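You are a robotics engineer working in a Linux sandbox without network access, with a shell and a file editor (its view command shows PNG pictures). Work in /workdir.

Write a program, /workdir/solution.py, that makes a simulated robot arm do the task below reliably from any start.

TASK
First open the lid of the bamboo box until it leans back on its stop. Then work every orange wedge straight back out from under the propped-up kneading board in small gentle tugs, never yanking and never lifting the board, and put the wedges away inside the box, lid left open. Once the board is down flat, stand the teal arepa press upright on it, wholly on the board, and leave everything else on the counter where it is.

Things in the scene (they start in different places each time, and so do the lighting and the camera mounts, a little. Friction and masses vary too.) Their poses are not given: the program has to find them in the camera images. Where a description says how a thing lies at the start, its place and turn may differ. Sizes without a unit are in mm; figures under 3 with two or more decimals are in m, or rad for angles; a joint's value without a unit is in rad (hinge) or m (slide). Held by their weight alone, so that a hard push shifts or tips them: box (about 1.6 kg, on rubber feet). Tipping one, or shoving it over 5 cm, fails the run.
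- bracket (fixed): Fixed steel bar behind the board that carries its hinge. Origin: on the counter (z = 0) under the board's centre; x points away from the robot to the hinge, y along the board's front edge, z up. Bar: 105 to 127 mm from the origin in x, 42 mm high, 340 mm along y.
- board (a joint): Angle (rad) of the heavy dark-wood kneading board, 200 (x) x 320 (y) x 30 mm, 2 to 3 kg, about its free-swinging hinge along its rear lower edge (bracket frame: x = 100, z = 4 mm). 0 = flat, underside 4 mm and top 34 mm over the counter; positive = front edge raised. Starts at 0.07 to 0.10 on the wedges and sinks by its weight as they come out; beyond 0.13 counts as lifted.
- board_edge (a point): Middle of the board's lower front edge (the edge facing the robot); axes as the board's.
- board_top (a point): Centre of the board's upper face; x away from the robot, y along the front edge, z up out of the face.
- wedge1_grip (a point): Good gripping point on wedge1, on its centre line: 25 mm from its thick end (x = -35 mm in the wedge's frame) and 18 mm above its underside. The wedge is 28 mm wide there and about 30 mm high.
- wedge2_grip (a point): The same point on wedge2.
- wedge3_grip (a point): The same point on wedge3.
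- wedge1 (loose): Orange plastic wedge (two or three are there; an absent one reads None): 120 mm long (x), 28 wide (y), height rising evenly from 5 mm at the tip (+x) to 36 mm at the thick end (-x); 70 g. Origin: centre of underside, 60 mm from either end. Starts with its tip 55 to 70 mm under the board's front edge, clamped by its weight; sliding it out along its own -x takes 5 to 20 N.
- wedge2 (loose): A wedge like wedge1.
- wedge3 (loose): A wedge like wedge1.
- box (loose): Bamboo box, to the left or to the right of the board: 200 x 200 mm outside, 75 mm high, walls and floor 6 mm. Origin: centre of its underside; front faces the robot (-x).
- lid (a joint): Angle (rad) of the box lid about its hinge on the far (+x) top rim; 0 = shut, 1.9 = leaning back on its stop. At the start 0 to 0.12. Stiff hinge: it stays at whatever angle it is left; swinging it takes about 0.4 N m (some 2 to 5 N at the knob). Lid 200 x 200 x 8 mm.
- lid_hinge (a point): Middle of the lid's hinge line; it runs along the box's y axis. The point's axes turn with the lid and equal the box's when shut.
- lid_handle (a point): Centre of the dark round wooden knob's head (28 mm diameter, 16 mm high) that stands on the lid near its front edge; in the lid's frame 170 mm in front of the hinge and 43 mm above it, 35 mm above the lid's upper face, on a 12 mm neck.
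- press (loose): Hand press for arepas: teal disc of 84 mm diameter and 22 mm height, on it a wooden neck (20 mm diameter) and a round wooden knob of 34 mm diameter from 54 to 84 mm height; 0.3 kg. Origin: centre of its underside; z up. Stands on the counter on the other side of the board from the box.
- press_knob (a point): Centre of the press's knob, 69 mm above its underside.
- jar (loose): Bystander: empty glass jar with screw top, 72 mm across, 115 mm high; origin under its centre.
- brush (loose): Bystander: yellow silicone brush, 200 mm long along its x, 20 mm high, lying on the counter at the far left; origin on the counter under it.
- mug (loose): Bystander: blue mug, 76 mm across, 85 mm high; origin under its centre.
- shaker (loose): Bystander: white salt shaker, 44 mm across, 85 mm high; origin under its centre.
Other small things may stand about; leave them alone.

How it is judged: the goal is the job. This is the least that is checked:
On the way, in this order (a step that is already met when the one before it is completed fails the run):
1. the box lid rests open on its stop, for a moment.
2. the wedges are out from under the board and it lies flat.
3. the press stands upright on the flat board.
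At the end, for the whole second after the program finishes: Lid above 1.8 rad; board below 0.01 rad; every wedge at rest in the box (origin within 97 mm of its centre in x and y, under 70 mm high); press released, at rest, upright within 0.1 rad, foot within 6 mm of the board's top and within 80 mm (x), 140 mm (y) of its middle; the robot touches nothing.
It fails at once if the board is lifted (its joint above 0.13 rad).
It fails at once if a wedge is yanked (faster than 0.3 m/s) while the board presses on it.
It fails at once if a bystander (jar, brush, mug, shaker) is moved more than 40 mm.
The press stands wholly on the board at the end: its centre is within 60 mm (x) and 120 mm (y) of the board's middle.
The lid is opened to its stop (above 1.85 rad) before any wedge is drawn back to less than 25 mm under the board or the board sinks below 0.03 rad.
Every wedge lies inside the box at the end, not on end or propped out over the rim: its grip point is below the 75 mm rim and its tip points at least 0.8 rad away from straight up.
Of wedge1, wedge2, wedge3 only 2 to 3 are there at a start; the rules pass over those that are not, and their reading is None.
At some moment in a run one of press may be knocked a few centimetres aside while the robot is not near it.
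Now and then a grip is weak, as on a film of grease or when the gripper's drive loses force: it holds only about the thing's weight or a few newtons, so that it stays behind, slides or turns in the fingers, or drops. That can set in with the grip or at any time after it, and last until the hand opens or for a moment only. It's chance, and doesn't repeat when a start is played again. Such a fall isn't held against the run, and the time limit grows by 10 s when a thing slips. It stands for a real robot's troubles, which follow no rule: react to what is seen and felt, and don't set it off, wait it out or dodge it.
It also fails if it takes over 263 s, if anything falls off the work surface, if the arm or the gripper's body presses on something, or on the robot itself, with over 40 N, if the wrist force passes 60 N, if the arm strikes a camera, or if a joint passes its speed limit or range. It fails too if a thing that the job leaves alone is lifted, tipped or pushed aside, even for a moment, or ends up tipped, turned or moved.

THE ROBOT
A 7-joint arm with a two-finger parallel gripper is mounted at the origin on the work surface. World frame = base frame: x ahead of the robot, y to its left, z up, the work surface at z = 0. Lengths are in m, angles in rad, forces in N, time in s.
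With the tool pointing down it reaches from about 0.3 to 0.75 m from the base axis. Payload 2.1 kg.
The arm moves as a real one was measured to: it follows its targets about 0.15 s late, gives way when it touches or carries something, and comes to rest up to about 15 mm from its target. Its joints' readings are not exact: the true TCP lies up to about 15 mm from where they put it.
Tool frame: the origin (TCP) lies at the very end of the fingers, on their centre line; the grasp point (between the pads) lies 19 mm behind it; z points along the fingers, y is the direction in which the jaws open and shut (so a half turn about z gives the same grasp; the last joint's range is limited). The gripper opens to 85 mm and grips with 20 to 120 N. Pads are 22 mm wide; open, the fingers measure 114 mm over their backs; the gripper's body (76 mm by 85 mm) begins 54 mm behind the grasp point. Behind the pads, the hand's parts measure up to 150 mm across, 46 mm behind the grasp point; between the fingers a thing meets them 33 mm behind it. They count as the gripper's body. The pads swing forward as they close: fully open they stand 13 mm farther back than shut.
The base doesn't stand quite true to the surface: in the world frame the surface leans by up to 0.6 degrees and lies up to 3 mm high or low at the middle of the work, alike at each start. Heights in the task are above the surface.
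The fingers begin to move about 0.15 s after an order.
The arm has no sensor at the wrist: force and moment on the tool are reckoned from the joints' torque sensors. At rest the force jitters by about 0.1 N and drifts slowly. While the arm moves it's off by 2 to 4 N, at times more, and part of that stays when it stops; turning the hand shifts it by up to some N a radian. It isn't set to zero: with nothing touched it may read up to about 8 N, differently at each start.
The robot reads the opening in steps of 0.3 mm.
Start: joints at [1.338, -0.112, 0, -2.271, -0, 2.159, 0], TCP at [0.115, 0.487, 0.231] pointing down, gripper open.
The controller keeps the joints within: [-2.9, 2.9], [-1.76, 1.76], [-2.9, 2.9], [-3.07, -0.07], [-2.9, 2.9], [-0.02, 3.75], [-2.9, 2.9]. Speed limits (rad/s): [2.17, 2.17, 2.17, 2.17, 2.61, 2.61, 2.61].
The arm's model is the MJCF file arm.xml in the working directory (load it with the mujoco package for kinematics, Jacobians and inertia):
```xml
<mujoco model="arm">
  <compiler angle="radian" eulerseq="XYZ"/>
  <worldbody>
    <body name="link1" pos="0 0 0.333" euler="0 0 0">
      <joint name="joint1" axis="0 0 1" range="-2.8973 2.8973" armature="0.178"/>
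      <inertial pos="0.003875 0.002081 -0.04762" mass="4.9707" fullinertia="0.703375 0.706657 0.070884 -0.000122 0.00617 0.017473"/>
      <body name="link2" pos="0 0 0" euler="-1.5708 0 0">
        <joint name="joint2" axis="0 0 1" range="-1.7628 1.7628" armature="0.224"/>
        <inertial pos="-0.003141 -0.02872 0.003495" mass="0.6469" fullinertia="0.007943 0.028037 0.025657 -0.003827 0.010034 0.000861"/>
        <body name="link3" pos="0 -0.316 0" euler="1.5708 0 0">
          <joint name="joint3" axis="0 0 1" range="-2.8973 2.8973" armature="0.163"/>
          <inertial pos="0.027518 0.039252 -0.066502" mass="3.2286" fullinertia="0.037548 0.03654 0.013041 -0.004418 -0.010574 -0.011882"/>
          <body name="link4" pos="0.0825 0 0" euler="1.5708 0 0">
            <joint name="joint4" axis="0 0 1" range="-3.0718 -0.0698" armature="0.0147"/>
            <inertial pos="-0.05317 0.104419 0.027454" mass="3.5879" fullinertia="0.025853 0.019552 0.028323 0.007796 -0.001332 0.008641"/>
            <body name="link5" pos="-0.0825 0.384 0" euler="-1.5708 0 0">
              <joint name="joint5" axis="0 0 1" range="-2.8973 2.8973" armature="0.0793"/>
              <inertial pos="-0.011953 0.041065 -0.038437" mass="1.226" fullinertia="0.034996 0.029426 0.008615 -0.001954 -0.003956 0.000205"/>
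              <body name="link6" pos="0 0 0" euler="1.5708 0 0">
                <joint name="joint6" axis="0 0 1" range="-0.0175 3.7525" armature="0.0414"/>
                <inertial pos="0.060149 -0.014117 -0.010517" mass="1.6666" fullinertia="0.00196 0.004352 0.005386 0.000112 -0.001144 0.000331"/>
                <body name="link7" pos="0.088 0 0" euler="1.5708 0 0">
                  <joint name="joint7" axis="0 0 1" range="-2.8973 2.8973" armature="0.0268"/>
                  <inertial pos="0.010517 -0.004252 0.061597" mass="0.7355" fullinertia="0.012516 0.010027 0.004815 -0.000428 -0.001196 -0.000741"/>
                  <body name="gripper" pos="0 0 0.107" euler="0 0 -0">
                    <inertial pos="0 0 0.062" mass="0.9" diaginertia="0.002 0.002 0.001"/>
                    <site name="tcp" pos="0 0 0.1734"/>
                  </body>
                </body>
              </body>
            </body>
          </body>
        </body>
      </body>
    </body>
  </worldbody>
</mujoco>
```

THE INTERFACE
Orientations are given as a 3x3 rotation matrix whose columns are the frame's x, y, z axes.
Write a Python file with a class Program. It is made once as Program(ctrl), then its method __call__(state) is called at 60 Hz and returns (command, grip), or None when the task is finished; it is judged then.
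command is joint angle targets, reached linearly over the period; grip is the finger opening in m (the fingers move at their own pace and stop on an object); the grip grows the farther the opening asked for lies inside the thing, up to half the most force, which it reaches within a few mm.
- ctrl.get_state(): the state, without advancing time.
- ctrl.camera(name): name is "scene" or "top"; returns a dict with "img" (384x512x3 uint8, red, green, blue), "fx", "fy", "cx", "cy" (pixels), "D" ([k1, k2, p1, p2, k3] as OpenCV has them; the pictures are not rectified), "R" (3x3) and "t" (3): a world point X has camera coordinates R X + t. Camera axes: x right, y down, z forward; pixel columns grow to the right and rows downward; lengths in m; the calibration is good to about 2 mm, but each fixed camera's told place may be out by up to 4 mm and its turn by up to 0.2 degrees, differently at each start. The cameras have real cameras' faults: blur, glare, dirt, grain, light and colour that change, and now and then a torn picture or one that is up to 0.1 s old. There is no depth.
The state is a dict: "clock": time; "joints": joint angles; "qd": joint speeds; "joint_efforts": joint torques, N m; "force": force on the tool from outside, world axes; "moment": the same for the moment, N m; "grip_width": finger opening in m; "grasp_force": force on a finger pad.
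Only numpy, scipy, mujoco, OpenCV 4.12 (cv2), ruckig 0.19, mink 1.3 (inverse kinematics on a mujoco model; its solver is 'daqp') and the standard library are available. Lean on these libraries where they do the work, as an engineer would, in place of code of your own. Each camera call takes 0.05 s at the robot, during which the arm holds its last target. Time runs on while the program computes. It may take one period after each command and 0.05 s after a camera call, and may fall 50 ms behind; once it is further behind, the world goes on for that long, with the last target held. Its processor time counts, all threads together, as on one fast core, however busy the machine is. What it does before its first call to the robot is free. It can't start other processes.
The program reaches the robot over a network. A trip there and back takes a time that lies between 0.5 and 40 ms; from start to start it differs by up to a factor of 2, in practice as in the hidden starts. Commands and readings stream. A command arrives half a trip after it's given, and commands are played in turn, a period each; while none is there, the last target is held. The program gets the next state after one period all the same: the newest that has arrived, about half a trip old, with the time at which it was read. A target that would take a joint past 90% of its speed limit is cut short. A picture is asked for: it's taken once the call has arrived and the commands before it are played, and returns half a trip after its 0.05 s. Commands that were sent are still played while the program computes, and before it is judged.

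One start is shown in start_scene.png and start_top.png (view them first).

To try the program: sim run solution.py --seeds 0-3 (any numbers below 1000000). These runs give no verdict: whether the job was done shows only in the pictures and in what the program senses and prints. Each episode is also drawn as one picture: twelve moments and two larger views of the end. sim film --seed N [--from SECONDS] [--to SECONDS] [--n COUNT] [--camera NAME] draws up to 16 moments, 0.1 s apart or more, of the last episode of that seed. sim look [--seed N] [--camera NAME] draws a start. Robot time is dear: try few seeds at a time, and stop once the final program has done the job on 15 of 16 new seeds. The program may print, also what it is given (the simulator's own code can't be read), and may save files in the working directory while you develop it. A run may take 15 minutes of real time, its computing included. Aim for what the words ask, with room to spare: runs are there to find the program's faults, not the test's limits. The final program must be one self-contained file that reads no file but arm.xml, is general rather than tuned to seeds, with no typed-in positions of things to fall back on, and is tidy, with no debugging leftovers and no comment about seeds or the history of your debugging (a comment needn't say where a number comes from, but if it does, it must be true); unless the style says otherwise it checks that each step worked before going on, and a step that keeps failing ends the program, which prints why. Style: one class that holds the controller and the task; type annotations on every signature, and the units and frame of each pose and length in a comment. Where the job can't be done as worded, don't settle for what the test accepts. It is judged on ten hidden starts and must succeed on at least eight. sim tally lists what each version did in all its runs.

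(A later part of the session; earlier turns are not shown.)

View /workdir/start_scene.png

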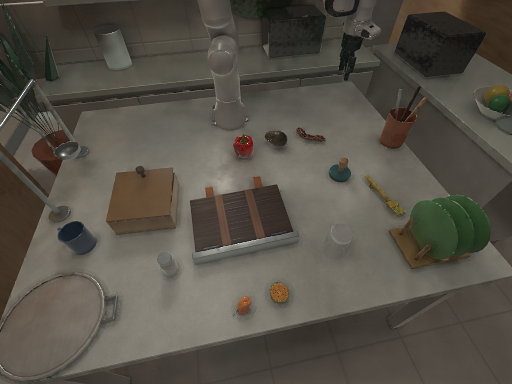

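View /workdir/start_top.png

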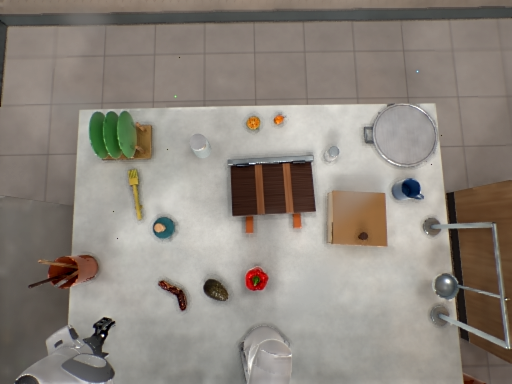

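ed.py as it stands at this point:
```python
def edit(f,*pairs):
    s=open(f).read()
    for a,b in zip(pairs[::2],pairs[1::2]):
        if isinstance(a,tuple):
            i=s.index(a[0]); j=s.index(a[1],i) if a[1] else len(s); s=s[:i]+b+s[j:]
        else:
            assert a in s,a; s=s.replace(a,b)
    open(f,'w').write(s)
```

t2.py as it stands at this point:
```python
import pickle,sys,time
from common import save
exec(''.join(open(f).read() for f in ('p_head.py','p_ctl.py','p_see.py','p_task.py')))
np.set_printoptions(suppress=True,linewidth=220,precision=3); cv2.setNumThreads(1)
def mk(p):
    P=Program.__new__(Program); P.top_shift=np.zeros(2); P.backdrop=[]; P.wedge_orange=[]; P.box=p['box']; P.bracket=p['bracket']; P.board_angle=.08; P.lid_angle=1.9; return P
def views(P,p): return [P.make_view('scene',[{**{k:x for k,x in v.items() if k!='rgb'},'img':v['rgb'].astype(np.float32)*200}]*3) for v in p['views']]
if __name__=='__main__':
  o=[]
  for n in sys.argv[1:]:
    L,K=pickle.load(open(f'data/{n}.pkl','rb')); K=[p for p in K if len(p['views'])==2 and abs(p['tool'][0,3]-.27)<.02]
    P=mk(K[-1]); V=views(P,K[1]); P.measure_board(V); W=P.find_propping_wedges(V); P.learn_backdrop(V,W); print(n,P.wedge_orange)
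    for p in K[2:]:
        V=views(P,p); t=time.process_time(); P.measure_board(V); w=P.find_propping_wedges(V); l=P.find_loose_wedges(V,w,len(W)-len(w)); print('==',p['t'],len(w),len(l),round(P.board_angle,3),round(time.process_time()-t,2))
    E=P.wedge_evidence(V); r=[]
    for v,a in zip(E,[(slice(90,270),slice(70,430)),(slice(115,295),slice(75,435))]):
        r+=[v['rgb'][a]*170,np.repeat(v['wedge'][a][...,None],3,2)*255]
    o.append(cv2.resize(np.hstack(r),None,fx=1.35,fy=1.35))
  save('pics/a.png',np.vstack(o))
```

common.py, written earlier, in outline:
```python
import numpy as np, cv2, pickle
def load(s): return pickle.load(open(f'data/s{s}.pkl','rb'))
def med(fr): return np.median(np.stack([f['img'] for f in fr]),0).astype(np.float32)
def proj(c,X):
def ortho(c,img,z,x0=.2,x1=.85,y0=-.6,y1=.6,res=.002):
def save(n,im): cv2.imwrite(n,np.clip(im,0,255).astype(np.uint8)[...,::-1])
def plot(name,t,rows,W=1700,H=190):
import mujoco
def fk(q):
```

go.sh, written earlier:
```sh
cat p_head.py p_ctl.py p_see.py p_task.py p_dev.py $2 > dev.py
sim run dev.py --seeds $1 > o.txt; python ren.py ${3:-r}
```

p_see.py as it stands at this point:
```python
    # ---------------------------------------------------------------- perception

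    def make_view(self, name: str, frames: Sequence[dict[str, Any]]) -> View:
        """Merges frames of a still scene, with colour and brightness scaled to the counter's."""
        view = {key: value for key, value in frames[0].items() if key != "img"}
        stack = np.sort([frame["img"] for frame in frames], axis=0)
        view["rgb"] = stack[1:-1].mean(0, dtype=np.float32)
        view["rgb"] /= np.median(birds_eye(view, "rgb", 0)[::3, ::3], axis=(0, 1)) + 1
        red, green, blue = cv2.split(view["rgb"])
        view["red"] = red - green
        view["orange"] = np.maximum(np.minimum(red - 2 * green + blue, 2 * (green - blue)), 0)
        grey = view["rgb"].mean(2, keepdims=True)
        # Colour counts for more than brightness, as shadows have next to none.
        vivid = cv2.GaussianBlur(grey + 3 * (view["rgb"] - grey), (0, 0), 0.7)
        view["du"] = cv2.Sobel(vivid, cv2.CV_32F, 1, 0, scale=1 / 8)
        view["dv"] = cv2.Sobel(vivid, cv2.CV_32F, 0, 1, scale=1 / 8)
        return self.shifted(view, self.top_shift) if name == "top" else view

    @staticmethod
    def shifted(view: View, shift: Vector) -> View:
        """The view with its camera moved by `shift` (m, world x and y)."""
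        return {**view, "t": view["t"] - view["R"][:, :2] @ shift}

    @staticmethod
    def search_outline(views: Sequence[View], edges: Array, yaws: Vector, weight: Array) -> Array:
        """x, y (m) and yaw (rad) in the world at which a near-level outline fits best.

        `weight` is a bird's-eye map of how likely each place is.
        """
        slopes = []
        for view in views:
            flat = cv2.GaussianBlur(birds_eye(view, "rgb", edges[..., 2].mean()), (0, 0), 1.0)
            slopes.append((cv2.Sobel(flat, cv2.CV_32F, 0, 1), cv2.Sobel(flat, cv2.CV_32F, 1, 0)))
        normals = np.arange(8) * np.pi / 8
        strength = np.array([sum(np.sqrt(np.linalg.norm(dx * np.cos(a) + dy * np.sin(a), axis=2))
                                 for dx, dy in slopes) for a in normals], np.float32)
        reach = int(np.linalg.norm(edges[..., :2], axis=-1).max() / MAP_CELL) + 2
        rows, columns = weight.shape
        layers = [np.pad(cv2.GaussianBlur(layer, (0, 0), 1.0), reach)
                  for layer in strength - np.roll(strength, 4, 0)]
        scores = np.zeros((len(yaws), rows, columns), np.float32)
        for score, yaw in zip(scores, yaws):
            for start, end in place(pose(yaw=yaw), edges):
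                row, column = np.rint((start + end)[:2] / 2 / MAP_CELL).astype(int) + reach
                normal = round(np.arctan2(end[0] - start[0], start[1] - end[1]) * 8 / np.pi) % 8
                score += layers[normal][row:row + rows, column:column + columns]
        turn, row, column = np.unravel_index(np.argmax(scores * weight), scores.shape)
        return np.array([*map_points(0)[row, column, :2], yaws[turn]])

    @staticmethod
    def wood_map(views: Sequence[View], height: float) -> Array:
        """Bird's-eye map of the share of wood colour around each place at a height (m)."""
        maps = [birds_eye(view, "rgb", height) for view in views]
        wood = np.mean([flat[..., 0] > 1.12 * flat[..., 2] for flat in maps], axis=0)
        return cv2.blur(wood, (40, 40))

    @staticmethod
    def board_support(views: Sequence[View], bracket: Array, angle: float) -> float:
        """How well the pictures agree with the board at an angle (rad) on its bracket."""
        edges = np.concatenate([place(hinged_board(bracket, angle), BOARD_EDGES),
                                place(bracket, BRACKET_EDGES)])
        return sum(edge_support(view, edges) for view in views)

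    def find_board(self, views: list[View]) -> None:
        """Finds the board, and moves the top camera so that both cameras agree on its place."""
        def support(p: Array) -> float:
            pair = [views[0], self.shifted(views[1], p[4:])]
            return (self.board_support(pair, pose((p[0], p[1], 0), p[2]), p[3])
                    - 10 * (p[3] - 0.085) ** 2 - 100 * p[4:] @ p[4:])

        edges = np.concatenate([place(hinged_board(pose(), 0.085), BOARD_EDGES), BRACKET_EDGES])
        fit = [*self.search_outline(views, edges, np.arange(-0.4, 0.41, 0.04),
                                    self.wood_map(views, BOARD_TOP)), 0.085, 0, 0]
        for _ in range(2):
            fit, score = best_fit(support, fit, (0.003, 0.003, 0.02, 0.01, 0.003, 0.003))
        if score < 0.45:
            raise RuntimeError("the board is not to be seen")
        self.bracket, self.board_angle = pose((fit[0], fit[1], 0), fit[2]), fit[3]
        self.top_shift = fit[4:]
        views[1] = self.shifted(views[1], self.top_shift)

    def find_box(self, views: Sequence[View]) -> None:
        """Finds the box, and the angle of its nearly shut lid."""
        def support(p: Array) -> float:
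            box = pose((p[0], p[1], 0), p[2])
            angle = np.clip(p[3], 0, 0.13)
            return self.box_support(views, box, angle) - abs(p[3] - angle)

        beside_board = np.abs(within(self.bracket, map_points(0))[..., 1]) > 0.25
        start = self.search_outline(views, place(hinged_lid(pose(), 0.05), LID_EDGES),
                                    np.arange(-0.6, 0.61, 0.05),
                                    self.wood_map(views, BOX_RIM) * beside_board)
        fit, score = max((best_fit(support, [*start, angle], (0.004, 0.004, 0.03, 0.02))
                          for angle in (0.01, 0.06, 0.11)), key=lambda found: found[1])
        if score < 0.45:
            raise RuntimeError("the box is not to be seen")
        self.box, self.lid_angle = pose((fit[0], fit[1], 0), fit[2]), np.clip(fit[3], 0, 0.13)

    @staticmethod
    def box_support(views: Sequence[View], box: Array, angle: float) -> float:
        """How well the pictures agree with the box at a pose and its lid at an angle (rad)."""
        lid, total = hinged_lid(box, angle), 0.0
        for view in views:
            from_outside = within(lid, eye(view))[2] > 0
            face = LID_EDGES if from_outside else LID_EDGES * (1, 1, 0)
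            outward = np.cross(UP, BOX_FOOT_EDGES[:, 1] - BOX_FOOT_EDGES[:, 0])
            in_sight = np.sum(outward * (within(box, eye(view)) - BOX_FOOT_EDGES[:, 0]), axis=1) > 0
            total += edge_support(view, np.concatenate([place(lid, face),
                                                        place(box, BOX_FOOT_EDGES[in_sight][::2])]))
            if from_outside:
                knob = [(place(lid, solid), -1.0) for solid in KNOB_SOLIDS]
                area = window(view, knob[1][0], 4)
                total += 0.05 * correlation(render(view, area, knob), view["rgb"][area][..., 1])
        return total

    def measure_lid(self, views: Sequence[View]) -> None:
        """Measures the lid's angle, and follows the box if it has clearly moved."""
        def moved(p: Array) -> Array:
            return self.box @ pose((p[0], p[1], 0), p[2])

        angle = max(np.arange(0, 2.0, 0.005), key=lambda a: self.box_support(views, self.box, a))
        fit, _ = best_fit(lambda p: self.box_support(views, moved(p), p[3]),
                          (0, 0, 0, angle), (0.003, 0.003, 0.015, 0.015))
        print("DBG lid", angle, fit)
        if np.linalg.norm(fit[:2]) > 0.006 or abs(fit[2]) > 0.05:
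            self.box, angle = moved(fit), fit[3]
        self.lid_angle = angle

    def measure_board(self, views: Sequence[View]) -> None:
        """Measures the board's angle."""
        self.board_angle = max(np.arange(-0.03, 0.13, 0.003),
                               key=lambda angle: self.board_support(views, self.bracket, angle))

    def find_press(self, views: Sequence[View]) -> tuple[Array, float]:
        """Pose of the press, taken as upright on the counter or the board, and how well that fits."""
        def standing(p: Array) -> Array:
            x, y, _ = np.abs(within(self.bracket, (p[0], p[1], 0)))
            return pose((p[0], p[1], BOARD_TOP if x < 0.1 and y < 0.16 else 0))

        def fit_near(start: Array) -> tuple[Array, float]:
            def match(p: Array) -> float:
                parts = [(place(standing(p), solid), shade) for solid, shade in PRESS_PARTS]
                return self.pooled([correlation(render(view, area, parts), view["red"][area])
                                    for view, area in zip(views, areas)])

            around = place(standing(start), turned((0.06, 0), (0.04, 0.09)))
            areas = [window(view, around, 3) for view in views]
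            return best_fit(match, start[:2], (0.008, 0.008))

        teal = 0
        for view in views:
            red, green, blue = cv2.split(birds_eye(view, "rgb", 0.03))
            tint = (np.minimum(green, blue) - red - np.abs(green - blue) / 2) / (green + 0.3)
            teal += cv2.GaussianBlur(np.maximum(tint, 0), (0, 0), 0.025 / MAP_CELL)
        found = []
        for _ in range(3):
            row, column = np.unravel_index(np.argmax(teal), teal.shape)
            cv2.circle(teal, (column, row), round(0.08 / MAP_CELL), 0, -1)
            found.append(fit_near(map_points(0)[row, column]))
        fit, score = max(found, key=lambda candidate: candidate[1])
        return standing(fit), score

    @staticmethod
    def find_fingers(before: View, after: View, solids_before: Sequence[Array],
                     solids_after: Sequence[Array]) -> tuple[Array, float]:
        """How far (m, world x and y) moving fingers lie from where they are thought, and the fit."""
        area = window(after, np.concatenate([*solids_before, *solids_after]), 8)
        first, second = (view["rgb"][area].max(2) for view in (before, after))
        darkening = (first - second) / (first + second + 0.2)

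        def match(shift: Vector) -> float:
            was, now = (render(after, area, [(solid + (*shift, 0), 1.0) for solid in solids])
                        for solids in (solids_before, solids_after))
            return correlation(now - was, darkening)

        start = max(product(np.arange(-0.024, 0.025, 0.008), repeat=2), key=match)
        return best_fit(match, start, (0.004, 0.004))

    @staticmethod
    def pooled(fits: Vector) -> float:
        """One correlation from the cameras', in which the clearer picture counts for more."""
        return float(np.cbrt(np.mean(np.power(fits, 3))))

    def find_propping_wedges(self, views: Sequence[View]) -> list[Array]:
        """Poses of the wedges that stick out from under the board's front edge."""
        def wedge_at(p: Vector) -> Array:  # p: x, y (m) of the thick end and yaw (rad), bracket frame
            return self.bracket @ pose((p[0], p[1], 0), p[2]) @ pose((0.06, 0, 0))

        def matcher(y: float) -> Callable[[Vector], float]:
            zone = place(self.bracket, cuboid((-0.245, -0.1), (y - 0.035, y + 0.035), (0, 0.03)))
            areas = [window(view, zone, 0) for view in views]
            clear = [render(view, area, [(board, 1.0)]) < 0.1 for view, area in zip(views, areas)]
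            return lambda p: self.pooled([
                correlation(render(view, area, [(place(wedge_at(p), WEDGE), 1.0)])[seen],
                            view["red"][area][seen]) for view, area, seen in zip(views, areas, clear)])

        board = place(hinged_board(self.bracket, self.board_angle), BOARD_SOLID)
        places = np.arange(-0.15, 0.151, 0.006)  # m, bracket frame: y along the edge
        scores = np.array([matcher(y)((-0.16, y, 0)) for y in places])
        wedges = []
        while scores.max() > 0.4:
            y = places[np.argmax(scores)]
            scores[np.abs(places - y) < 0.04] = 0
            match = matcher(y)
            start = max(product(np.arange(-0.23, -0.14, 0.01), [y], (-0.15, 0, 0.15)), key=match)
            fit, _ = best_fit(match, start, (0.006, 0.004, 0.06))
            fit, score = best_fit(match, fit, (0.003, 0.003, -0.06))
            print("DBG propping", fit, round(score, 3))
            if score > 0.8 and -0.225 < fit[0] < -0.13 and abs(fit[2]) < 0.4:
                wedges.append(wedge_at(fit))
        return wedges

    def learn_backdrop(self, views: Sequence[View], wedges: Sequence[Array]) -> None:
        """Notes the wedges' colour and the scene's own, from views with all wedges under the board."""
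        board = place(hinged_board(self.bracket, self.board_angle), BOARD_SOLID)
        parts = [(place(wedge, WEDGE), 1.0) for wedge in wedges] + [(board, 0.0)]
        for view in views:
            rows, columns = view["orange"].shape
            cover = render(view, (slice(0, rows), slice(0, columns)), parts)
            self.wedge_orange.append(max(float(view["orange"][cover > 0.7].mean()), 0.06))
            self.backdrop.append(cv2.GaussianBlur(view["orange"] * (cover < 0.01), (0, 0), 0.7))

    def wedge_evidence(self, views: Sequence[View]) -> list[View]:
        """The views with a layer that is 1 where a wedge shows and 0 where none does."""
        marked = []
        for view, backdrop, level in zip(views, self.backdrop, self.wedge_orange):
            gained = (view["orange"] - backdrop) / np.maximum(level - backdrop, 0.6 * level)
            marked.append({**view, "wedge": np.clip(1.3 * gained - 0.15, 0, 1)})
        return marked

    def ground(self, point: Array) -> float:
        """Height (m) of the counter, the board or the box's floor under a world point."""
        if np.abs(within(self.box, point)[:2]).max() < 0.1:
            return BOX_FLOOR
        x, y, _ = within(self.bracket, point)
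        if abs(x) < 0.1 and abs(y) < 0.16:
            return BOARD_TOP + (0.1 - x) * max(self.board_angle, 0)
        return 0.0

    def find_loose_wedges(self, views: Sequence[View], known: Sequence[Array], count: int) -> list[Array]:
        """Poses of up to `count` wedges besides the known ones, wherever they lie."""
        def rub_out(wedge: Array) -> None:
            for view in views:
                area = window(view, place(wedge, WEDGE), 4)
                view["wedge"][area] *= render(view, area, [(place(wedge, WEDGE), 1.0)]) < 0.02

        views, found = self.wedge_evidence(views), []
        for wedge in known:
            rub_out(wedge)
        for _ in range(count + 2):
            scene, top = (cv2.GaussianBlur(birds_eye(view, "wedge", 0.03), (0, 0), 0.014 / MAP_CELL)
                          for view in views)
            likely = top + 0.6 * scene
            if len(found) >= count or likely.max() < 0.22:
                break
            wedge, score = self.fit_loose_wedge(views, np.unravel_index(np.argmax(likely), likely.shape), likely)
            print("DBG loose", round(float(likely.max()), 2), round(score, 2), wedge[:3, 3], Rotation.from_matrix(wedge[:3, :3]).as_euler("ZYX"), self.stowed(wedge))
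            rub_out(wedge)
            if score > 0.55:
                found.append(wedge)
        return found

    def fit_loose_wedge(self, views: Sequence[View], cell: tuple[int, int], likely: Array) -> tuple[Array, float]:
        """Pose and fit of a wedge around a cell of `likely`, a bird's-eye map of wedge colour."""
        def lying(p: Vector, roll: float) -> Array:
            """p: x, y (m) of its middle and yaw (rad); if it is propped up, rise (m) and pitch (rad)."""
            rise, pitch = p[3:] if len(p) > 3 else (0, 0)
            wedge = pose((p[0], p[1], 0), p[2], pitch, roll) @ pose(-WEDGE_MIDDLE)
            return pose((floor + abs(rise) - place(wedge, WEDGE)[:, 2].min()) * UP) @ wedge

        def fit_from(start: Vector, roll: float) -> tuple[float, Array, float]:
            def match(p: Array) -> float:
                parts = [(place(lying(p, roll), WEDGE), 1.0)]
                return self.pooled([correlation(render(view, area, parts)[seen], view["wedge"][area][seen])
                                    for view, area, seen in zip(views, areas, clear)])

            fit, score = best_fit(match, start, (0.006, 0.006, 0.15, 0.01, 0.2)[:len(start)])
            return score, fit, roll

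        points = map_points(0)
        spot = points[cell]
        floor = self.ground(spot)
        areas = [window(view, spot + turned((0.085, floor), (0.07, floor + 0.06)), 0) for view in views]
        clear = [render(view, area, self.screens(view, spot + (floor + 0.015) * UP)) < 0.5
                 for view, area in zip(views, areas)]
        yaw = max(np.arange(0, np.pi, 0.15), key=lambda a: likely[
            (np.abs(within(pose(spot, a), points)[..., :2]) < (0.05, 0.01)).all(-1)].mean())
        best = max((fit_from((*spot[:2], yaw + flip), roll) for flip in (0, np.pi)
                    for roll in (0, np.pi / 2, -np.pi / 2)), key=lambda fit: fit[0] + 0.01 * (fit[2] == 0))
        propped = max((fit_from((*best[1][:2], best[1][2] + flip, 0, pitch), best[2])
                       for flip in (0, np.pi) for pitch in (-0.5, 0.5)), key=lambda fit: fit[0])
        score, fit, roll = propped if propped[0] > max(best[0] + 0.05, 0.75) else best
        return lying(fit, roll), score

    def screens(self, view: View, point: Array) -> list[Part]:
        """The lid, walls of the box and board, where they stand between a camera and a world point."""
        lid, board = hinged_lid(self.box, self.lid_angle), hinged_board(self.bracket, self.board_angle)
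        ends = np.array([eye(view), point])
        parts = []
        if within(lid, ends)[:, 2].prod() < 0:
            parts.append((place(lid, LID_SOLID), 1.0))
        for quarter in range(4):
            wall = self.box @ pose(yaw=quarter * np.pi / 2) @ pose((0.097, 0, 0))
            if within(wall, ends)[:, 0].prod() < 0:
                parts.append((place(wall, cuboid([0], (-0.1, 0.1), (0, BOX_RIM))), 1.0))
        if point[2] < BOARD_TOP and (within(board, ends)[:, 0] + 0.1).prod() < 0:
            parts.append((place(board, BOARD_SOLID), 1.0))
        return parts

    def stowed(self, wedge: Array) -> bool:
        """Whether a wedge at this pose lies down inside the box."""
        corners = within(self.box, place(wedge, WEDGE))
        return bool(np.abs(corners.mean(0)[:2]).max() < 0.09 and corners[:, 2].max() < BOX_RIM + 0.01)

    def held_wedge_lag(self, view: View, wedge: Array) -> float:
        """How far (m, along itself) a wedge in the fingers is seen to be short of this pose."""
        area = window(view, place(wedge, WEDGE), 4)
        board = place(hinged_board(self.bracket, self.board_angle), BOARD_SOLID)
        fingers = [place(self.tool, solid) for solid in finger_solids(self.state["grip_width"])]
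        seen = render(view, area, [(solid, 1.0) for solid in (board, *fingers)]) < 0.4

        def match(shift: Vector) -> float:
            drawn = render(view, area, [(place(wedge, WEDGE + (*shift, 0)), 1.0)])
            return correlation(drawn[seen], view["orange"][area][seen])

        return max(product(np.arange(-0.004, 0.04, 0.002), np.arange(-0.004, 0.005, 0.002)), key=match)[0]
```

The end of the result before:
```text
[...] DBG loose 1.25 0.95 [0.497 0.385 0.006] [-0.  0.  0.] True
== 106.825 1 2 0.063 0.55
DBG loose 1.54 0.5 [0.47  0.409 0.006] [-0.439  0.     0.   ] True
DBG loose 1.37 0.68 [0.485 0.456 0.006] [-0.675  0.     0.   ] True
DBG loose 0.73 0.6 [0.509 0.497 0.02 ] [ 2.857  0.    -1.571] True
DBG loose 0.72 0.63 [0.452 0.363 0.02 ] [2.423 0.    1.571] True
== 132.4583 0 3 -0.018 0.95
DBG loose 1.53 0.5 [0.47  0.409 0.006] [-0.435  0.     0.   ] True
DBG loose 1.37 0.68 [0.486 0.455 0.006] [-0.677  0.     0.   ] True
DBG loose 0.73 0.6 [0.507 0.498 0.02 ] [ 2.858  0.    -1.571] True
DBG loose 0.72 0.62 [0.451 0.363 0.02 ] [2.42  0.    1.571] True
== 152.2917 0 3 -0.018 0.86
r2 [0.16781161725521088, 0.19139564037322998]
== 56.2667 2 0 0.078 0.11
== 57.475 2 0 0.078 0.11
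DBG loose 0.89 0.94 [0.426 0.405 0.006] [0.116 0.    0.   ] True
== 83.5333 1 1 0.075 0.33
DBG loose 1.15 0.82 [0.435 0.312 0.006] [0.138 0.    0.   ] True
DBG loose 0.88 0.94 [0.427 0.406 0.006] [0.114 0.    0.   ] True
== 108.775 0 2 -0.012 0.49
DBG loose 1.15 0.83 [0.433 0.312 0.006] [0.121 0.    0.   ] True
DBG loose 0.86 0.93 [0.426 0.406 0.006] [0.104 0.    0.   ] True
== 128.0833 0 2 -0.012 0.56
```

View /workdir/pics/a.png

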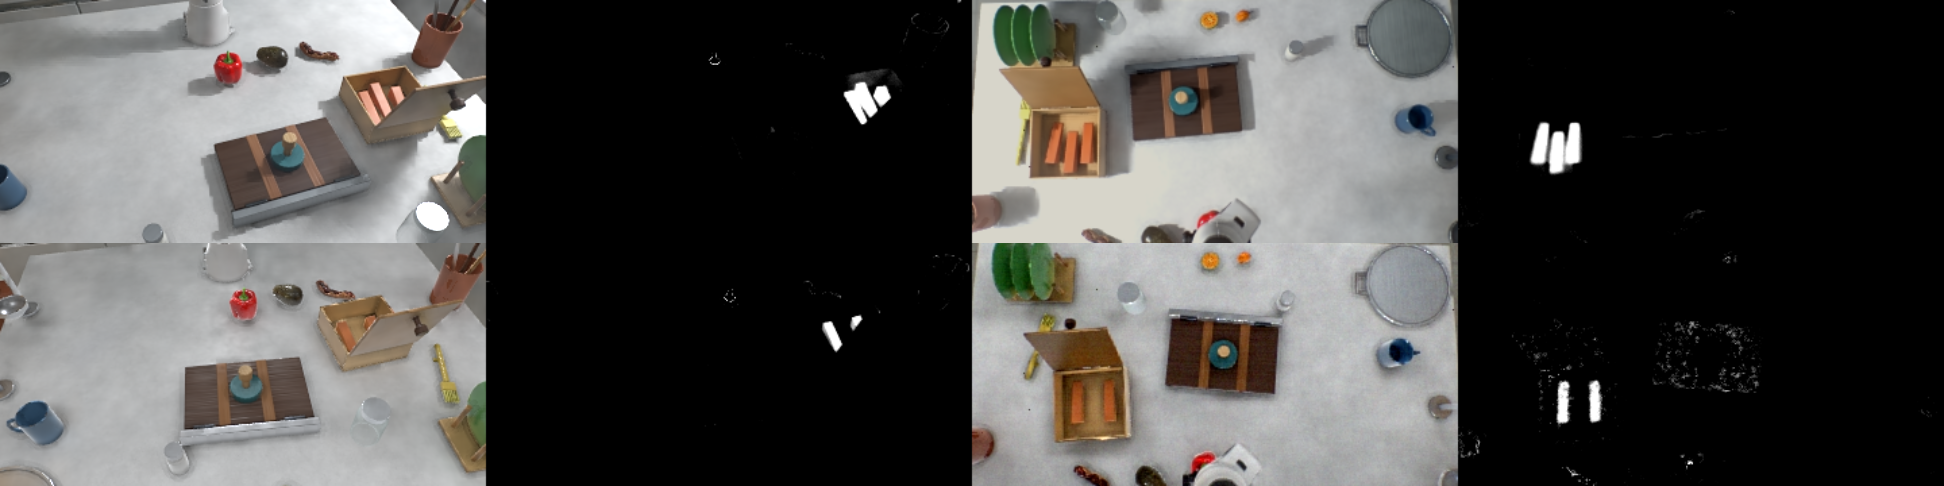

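```bash
cd /workdir; python - <<'E'
from ed import edit
edit('p_see.py',
"np.clip(1.3 * gained - 0.15, 0, 1)","np.clip(1.15 * gained - 0.15, 0, 1.5)",
"is 1 where a wedge shows","is about 1 where a wedge shows",
('        for _ in range(count + 2):','        def lying'),'''        for _ in range(count + 1):
            spot, yaw, strength = self.search_wedge(views)
            if strength < 0.15:
                break
            wedge, score = self.fit_loose_wedge(views, spot, yaw)
            print("DBG loose", round(float(strength), 2), round(score, 2), wedge[:3, 3], Rotation.from_matrix(wedge[:3, :3]).as_euler("ZYX"), self.stowed(wedge))
            rub_out(wedge)
            if score > 0.6:
                found.append((score * min(strength, 0.4), wedge))
        return [wedge for _, wedge in sorted(found, key=lambda item: -item[0])[:count]]

    @staticmethod
    def search_wedge(views: Sequence[View]) -> tuple[Array, float, float]:
        """Place (m, world), direction (rad) and strength of the clearest bar of wedge colour."""
        scene, top = (birds_eye(view, "wedge", 0.03) for view in views)
        x, y = np.mgrid[-15:16, -15:16] * MAP_CELL
        yaws, responses = np.arange(0, np.pi, 0.13), []
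        for yaw in yaws:
            along, across = np.abs([x * np.cos(yaw) + y * np.sin(yaw), y * np.cos(yaw) - x * np.sin(yaw)])
            core = (along < 0.05) & (across < 0.012)
            flanks = (along < 0.05) & (np.abs(across - 0.023) < 0.004)
            bar = core / core.sum() - 0.7 * flanks / flanks.sum()
            responses.append(np.maximum(cv2.filter2D(top, -1, bar), 0.4 * cv2.filter2D(scene, -1, bar)))
        turn, row, column = np.unravel_index(np.argmax(responses), np.shape(responses))
        return map_points(0)[row, column], yaws[turn], responses[turn][row, column]

    def fit_loose_wedge(self, views: Sequence[View], spot: Array, yaw: float) -> tuple[Array, float]:
        """Pose and fit of a wedge that lies about `spot` (m, world), along `yaw` (rad) either way."""
''',
"        points = map_points(0)\n        spot = points[cell]\n","",
('        areas = [window(view, spot + turned','        best = max('),'''        zone = place(pose(spot, yaw), cuboid((-0.085, 0.085), (-0.024, 0.024), (floor, floor + 0.05)))
        areas = [window(view, zone, 0) for view in views]
        clear = [render(view, area, [(zone, 1.0), *self.screens(view, spot + (floor + 0.015) * UP)]) > 0.5
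                 for view, area in zip(views, areas)]
''',
"(place(lid, LID_SOLID), 1.0))","(place(lid, LID_SOLID), 0.0))","(0, BOX_RIM))), 1.0))","(0, BOX_RIM))), 0.0))","parts.append((place(board, BOARD_SOLID), 1.0))","parts.append((place(board, BOARD_SOLID), 0.0))")
E
python t2.py r1 r2 | grep -v propping
cat > t3.py <<'E'
from t2 import *
from common import load
for s in range(24):
    d=load(s); P=Program.__new__(Program); P.top_shift=np.zeros(2)
    V=[P.make_view(k,d[k][:5]) for k in ('scene','top')]; P.find_board(V); P.find_box(V); pr,sc=P.find_press(V); n=len(P.find_propping_wedges(V)); print(s,n,pr[:2,3],round(sc,2),end=' '); P.yaw_clear_of_jar(V,pr)
E
python t3.py | grep -v propping; time sh go.sh 11,14,19,21
```

```text
r1 [0.2129017412662506, 0.23849134147167206]
== 54.85 3 0 0.066 0.29
== 56.0167 3 0 0.066 0.29
DBG loose 1.01 0.98 [0.497 0.481 0.006] [-0.005  0.     0.   ] True
== 81.85 2 1 0.066 0.55
DBG loose 1.08 0.92 [0.497 0.385 0.006] [0.001 0.    0.   ] True
DBG loose 0.98 0.98 [0.497 0.481 0.006] [-0.  0.  0.] True
== 106.825 1 2 0.063 0.82
DBG loose 0.99 0.93 [0.498 0.483 0.006] [-0.063  0.     0.   ] True
DBG loose 0.99 0.76 [0.496 0.388 0.006] [-0.083  0.     0.   ] True
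DBG loose 1.03 0.87 [0.469 0.435 0.006] [-0.  0.  0.] True
== 132.4583 0 3 -0.018 1.23
DBG loose 1.0 0.76 [0.496 0.388 0.006] [-0.083  0.     0.   ] True
DBG loose 1.01 0.77 [0.471 0.435 0.006] [-0.007  0.     0.   ] True
DBG loose 1.01 0.98 [0.497 0.483 0.006] [-0.073  0.     0.   ] True
== 152.2917 0 3 -0.018 1.15
r2 [0.16781161725521088, 0.19139564037322998]
== 56.2667 2 0 0.078 0.25
== 57.475 2 0 0.078 0.24
DBG loose 1.01 0.9 [0.427 0.405 0.006] [0.101 0.    0.   ] True
== 83.5333 1 1 0.075 0.53
DBG loose 1.04 0.9 [0.427 0.406 0.006] [0.11 0.   0.  ] True
DBG loose 0.98 0.91 [0.435 0.313 0.006] [0.135 0.    0.   ] True
== 108.775 0 2 -0.012 0.87
DBG loose 1.04 0.91 [0.434 0.312 0.006] [0.116 0.    0.   ] True
DBG loose 1.04 0.89 [0.427 0.405 0.006] [0.103 0.    0.   ] True
== 128.0833 0 2 -0.012 0.8
0 2 [ 0.439 -0.376] 0.95 DBG jar [ 0.588 -0.48 ] 0.182
1 3 [ 0.561 -0.264] 0.96 DBG jar [ 0.54  -0.556] 0.292
2 2 [ 0.5   -0.251] 0.91 DBG jar [ 0.584 -0.512] 0.274
3 3 [ 0.514 -0.45 ] 0.95 DBG jar [ 0.568 -0.56 ] 0.123
4 3 [ 0.541 -0.257] 0.96 DBG jar [ 0.544 -0.516] 0.259
5 3 [ 0.587 -0.374] 0.96 DBG jar [ 0.572 -0.56 ] 0.186
6 3 [0.429 0.391] 0.93 DBG jar [0.764 0.292] 0.349
7 3 [ 0.484 -0.397] 0.96 DBG jar [ 0.6   -0.524] 0.172
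8 2 [0.532 0.385] 0.94 DBG jar [0.612 0.32 ] 0.103
9 3 [ 0.467 -0.285] 0.96 DBG jar [ 0.524 -0.532] 0.253
10 2 [0.47  0.405] 0.95 DBG jar [0.232 0.176] 0.331
11 3 [0.508 0.392] 0.93 DBG jar [0.3   0.152] 0.317
12 2 [ 0.62  -0.228] 0.97 DBG jar [ 0.528 -0.532] 0.318
13 3 [ 0.637 -0.263] 0.95 DBG jar [ 0.536 -0.592] 0.344
14 3 [0.622 0.309] 0.89 DBG jar [0.708 0.244] 0.108
15 2 [0.633 0.335] 0.86 DBG jar [0.74  0.296] 0.114
16 3 [ 0.578 -0.313] 0.95 DBG jar [ 0.576 -0.484] 0.171
17 2 [ 0.567 -0.36 ] 0.96 DBG jar [ 0.556 -0.516] 0.156
18 3 [0.472 0.388] 0.88 DBG jar [0.236 0.168] 0.323
19 3 [0.596 0.332] 0.94 DBG jar [0.764 0.268] 0.18
20 2 [0.496 0.235] 0.97 DBG jar [0.572 0.192] 0.087
21 2 [ 0.635 -0.295] 0.94 DBG jar [ 0.6   -0.504] 0.212
22 3 [ 0.661 -0.242] 0.86 DBG jar [ 0.576 -0.504] 0.275
23 2 [ 0.504 -0.387] 0.93 DBG jar [ 0.612 -0.512] 0.165
seed 11: ran (175.7 s, 8.27 s of it while the program computed)
  peaks (forces smoothed over 0.04 s; joint_speed as a share of its limit): {'wrist_N': 31.9, 'joint_speed': 0.75}
  printed:
    DBG propping [-0.1611  0.0909  0.0323] 0.985
    DBG propping [-0.1554 -0.0045  0.0409] 0.988
    DBG propping [-0.1508 -0.1143  0.0468] 0.977
    DBG cal [0.4277 0.0125 0.0505] [-0.     -0.     -0.0036] [-0.0135 -0.0027] 0.6816068291664124
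    DBG cal [ 0.422  -0.3668  0.164 ] [-0.0135 -0.0027 -0.0036] [0.0108 0.0074] 0.7394638061523438
    DBG knob 0.0267 0.027166 18.1 [ 0.6431 -1.1942  0.3622]
    DBG lid 1.23 [-0.002   0.0021 -0.0128  1.2478]
    DBG push True 1.7 2.38 [ 0.0009 -0.0011  0.0012]
    DBG lid 1.9000000000000001 [-0.0005  0.0014  0.0011  1.9015]
    DBG propping [-0.1554 -0.0042  0.0106] 0.979
    DBG propping [-0.1614  0.0901  0.005 ] 0.939
    DBG propping [-0.1495 -0.1147  0.1538] 0.969
    DBG propping [-0.1552 -0.0043  0.0172] 0.979
    DBG propping [-0.1615  0.0903 -0.0017] 0.939
    DBG propping [-0.1495 -0.1147  0.1538] 0.969
    DBG round 44.4 3 0 0 0.072
    DBG grasp 0.0269 61.6 [ 1.1341 -0.6653 -1.2639] [ 0.0011 -0.0001  0.0003]
    DBG lag 0.002
    DBG stow -0.0027 0.0269 61.8
    DBG propping [-0.1598  0.09    0.027 ] 0.978
    DBG propping [-0.1502 -0.1144  0.1441] 0.972
    DBG loose 1.31 0.93 [ 0.4908 -0.3193  0.006 ] [0.0301 0.     0.    ] True
    DBG loose 0.54 0.71 [ 0.6311 -0.105   0.0385] [3.0891 0.     0.    ] False
    DBG round 69.8 2 1 0 0.072
    DBG grasp 0.0269 61.7 [-0.4428 -1.6401  0.0684] [0.001  0.0001 0.001 ]
    DBG lag 0.006
    DBG stow -0.0025 0.0269 61.9
    DBG propping [-0.148  -0.1148  0.1552] 0.917
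    DBG loose 0.32 0.45 [ 0.5506 -0.3777  0.    ] [-2.1456  0.      0.    ] True
    DBG loose 0.32 0.67 [ 0.6272 -0.4084  0.    ] [0.5938 0.     0.    ] False
    DBG loose 0.29 0.78 [ 0.4697 -0.3226  0.006 ] [-3.0489  0.      0.    ] True
    DBG round 95.5 1 1 1 0.072
    Picking up a stray wedge.
    DBG blocked [0.0024 0.0016 0.0499]
    DBG propping [-0.148  -0.1147  0.1545] 0.916
    DBG loose 1.12 0.67 [ 0.6268 -0.4458  0.    ] [-0.1142  0.      0.    ] False
    DBG loose 0.84 0.67 [ 0.5402 -0.4734  0.014 ] [-0.2796  0.     -1.5708] False
    DBG loose 0.84 0.55 [ 0.5238 -0.493   0.014 ] [-0.1237  0.      1.5708] False
    DBG round 107.2 1 0 2 0.072
    Picking up a stray wedge.
    DBG blocked [-0.0043  0.0033  0.0294]
    DBG propping [-0.1491 -0.1147  0.1548] 0.961
    DBG loose 1.08 0.69 [ 0.6266 -0.4334  0.    ] [0.3055 0.     0.    ] False
    DBG loose 0.93 0.65 [ 0.5329 -0.5049  0.    ] [0.0425 0.     0.    ] False
    DBG loose 0.9 0.72 [ 0.6466 -0.3595  0.    ] [-2.9811  0.      0.    ] False
    DBG round 118.8 1 0 2 0.072
    Picking up a stray wedge.
    DBG blocked [0.0046 0.0013 0.0576]
    DBG propping [-0.1504 -0.1147  0.1488] 0.968
    DBG loose 1.41 0.56 [ 0.6363 -0.3657  0.014 ] [-3.0762  0.      1.5708] False
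    DBG loose 1.32 0.67 [ 0.531  -0.4548  0.014 ] [2.9136 0.     1.5708] True
    DBG loose 1.17 0.43 [ 0.7028 -0.4009  0.    ] [2.0541 0.     0.    ] False
    DBG round 130.4 1 1 0 0.072
    DBG grasp 0.0277 58.3 [ 2.1316 -1.9396 -2.8181] [ 0.0005 -0.0012 -0.0002]
    DBG lag 0.004
    DBG stow 0.0615 0.0269 61.6
    A wedge hangs tip down; laying it over backwards.
    DBG loose 1.39 0.78 [ 0.638  -0.3246  0.1604] [-2.6892 -0.6669  0.    ] False
    DBG loose 1.33 0.84 [ 0.6187 -0.4333  0.0726] [ 0.8474 -0.8887 -1.5708] False
    DBG loose 1.18 0.72 [ 0.6307 -0.3533  0.    ] [-2.4284  0.      0.    ] False
    DBG loose 0.55 0.51 [ 0.5623 -0.5015  0.    ] [-0.025  0.     0.   ] False
    DBG round 157.9 0 0 3 -0.015
    Picking up a stray wedge.
    DBG grasp 0.0 0.0 [ 0.2065 -0.8081 -0.739 ] [ 0.0005 -0.0002 -0.001 ]
    DBG loose 1.4 0.77 [ 0.6181 -0.3326  0.1164] [ 0.3166  0.1694 -0.    ] False
    DBG loose 1.34 0.84 [ 0.6202 -0.4384  0.075 ] [ 0.6443 -0.8558 -1.5708] False
    DBG loose 0.53 0.52 [ 0.5656 -0.5122  0.014 ] [ 0.0945  0.     -1.5708] False
    DBG loose 0.49 0.77 [ 0.509  -0.354   0.0906] [ 2.8986 -1.2948 -1.5708] False
    DBG round 171.8 0 0 3 -0.015
    Giving up: 0 of 3 wedges are seen in the box, 0 under the board and 3 astray; the board is at -0.02 rad.
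    data/r_1799218025816125.pkl
seed 14: ran (148.54 s, 4.52 s of it while the program computed)
  peaks (forces smoothed over 0.04 s; joint_speed as a share of its limit): {'wrist_N': 11.24, 'joint_speed': 0.55}
  printed:
    DBG propping [-0.1552  0.0059 -0.0309] 0.983
    DBG propping [-0.1554 -0.0932  0.0053] 0.982
    DBG propping [-0.1531  0.1014 -0.0817] 0.982
    DBG cal [ 0.4339 -0.0666  0.0506] [-0.     -0.     -0.0031] [-0.009   0.0027] 0.7402921915054321
    DBG cal [ 0.3884 -0.4436  0.1616] [-0.009   0.0027 -0.0031] [0.0113 0.0076] 0.7762802243232727
    DBG knob 0.0267 0.027166 18.3 [ 1.1139 -2.8636 -1.9926]
    DBG lid 1.24 [-0.0008  0.0004 -0.0194  1.247 ]
    DBG push True 1.7 2.13 [ 0.0028 -0.0002 -0.0007]
    DBG lid 1.905 [ 0.0011  0.0006 -0.0168  1.8987]
    DBG propping [-0.1545  0.0056 -0.0159] 0.986
    DBG propping [-0.1554 -0.0932  0.0013] 0.982
    DBG propping [-0.1528  0.1012 -0.0941] 0.985
    DBG propping [-0.1543  0.0058 -0.0356] 0.986
    DBG propping [-0.1554 -0.0932 -0.0027] 0.982
    DBG propping [-0.1527  0.1013 -0.0983] 0.985
    DBG round 46.1 3 0 0 0.057
    DBG grasp 0.0269 60.5 [-1.2361 -0.5144 -1.2826] [ 0.0003 -0.0003 -0.0002]
    DBG lag -0.002
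    DBG stow -0.0026 0.0269 60.6
    DBG propping [-0.1557 -0.0929 -0.0129] 0.982
    DBG propping [-0.1528  0.1013 -0.0963] 0.986
    DBG loose 0.8 0.92 [ 0.4645 -0.3947  0.006 ] [0.2017 0.     0.    ] True
    DBG round 71.7 2 1 0 0.057
    DBG grasp 0.0269 60.3 [-0.5587  0.1651 -1.1081] [ 0.0003  0.     -0.0015]
    DBG lag 0.006
    DBG stow -0.0024 0.0266 65.4
    DBG propping [-0.1528  0.1013 -0.0955] 0.987
    DBG loose 0.84 0.75 [ 0.4629 -0.4922  0.006 ] [0.0599 0.     0.    ] True
    DBG loose 0.78 0.9 [ 0.4637 -0.3948  0.006 ] [0.1972 0.     0.    ] True
    DBG round 97.2 1 2 0 0.054
    DBG grasp 0.0272 59.6 [ 1.6843  0.0365 -1.8268] [ 0.0007 -0.     -0.0008]
    DBG lag -0.002
    DBG stow -0.0028 0.0272 59.7
    DBG propping [-0.1455 -0.0826 -0.1044] 0.449
    DBG loose 1.07 0.75 [ 0.4627 -0.4923  0.006 ] [0.0659 0.     0.    ] True
    DBG loose 0.83 0.83 [ 0.4413 -0.4143  0.0444] [ 0.5058 -0.6219 -0.    ] True
    DBG loose 0.71 0.78 [ 0.4595 -0.3814  0.02  ] [-2.8875  0.     -1.5708] True
    DBG round 123.8 0 3 0 -0.024
    DBG press 123.8 [0.0288 0.3663 0.    ] 0.86
    DBG jar [0.708 0.244] 0.077
    DBG cal [0.6335 0.262  0.1401] [-0.0083  0.0032 -0.0031] [ 0.0019 -0.0044] 0.7543381452560425
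    DBG grasp 0.0327 59.9 [1.8138 1.7041 0.7328] [-0.0002 -0.0006  0.001 ]
    DBG down True -0.0031
    DBG press 146.8 [0.0039 0.0019 0.034 ] 0.84
    Done: lid on its stop, wedges in the box, press on the flat board.
    data/r_1799217989181487.pkl
seed 19: ran (146.38 s, 4.42 s of it while the program computed)
  peaks (forces smoothed over 0.04 s; joint_speed as a share of its limit): {'wrist_N': 12.63, 'joint_speed': 0.55}
  printed:
    DBG propping [-0.1558  0.1071 -0.0147] 0.985
    DBG propping [-0.1527 -0.0916 -0.0119] 0.985
    DBG propping [-0.1507  0.0123 -0.0492] 0.981
    DBG cal [0.3756 0.1129 0.0503] [-0.     -0.     -0.0038] [-0.0145 -0.0016] 0.7322573661804199
    DBG cal [ 0.3794 -0.3397  0.1655] [-0.0145 -0.0016 -0.0038] [0.0105 0.0075] 0.7539744973182678
    DBG knob 0.0267 0.027166 17.8 [ 1.0838 -2.7057 -1.3185]
    DBG lid 1.215 [-0.0003  0.0022 -0.003   1.2259]
    DBG push True 1.7 2.58 [ 0.0019 -0.0007  0.0003]
    DBG lid 1.9000000000000001 [-0.002   0.0018  0.0019  1.9118]
    DBG propping [-0.156   0.1075 -0.0368] 0.985
    DBG propping [-0.1533 -0.0917 -0.0046] 0.987
    DBG propping [-0.1503  0.0132 -0.0838] 0.986
    DBG propping [-0.1561  0.1076 -0.0379] 0.985
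    DBG propping [-0.1533 -0.0917 -0.0046] 0.987
    DBG propping [-0.1503  0.0132 -0.0829] 0.986
    DBG round 44.6 3 0 0 0.081
    DBG grasp 0.0269 60.5 [-0.2524  1.1103 -0.5763] [0.0002 0.0001 0.0008]
    DBG lag 0.0
    DBG stow -0.0029 0.0269 60.6
    DBG propping [-0.1532 -0.0911 -0.0239] 0.987
    DBG propping [-0.1503  0.0132 -0.0833] 0.986
    DBG loose 1.22 0.76 [ 0.4527 -0.2863  0.006 ] [0.1475 0.     0.    ] True
    DBG round 70.0 2 1 0 0.081
    DBG grasp 0.0269 60.6 [-0.3308 -0.5203 -0.5087] [-0.     -0.0002  0.0008]
    DBG lag 0.0
    DBG stow -0.0024 0.0269 60.7
    DBG propping [-0.1506  0.0132 -0.0726] 0.985
    DBG loose 1.26 0.75 [ 0.4528 -0.3833  0.006 ] [0.0368 0.     0.    ] True
    DBG loose 1.24 0.76 [ 0.4529 -0.2862  0.006 ] [0.1569 0.     0.    ] True
    DBG round 95.6 1 2 0 0.081
    DBG grasp 0.0269 60.0 [ 0.099   0.5092 -0.0877] [-0.0003 -0.0003  0.0004]
    DBG lag 0.0
    DBG stow -0.0029 0.0269 59.9
    DBG loose 1.25 0.76 [ 0.453  -0.3851  0.006 ] [0.1116 0.     0.    ] True
    DBG loose 1.09 0.68 [ 0.4556 -0.2894  0.006 ] [0.3009 0.     0.    ] True
    DBG loose 1.08 0.88 [ 0.4296 -0.3313  0.006 ] [0.1056 0.     0.    ] True
    DBG round 121.6 0 3 0 -0.006
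    DBG press 121.6 [0.0562 0.3252 0.    ] 0.93
    DBG jar [0.7   0.304] 0.085
    DBG cal [0.6398 0.363  0.1401] [-0.0139 -0.0012 -0.0038] [0.0042 0.0016] 0.7242308259010315
    DBG grasp 0.0327 59.9 [-1.2529  0.0872  1.5154] [0.0018 0.0012 0.0005]
    DBG down True -0.005
    DBG press 144.6 [0.0031 0.0013 0.034 ] 0.84
    Done: lid on its stop, wedges in the box, press on the flat board.
    data/r_1799217974330562.pkl
seed 21: ran (116.71 s, 2.66 s of it while the program computed)
  peaks (forces smoothed over 0.04 s; joint_speed as a share of its limit): {'wrist_N': 9.84, 'joint_speed': 0.48}
  printed:
    DBG propping [-0.1588  0.1128 -0.0619] 0.967
    DBG propping [-0.1512 -0.0112  0.0471] 0.97
    DBG cal [0.4735 0.0984 0.0502] [-0.     -0.     -0.0051] [-0.0112 -0.0013] 0.7559381723403931
    DBG cal [0.4252 0.3726 0.1643] [-0.0112 -0.0013 -0.0051] [ 0.001  -0.0009] 0.8414039611816406
    DBG knob 0.0267 0.027166 17.1 [0.2004 1.5089 0.7413]
    DBG lid 1.17 [-0.0032  0.0008 -0.0271  1.1973]
    DBG push True 1.7 1.96 [-0.008  -0.0002  0.003 ]
    DBG lid 0.0 [ 0.0051 -0.0029  0.0041 -0.0019]
    DBG knob 0.0239 0.023986999999999998 0.0 [-0.4221  0.689   0.1744]
    DBG lid 0.0 [ 0.0051 -0.003   0.0025  0.    ]
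    DBG knob 0.0239 0.023986999999999998 0.0 [ 1.389   0.284  -0.1974]
    DBG lid 0.0 [ 0.0052 -0.0029  0.0037 -0.0016]
    DBG knob 0.0239 0.023986999999999998 0.0 [0.3692 0.388  1.8025]
    DBG lid 0.0 [ 0.0051 -0.0029  0.0038 -0.0019]
    DBG knob 0.0239 0.023986999999999998 0.0 [ 0.2171 -0.2162 -0.9132]
    DBG lid 0.0 [ 0.0051 -0.0027  0.0024 -0.002 ]
    Giving up: the lid does not open beyond 0.00 rad.
    data/r_1799217919929435.pkl
seed 11 drawn, picture: /workdir/pics/film_33_11.png
seed 14 drawn, picture: /workdir/pics/film_33_14.png
seed 19 drawn, picture: /workdir/pics/film_33_19.png
seed 21 drawn, picture: /workdir/pics/film_33_21.png
4 run


real	5m0.566s
user	0m0.060s
sys	0m0.011s
```

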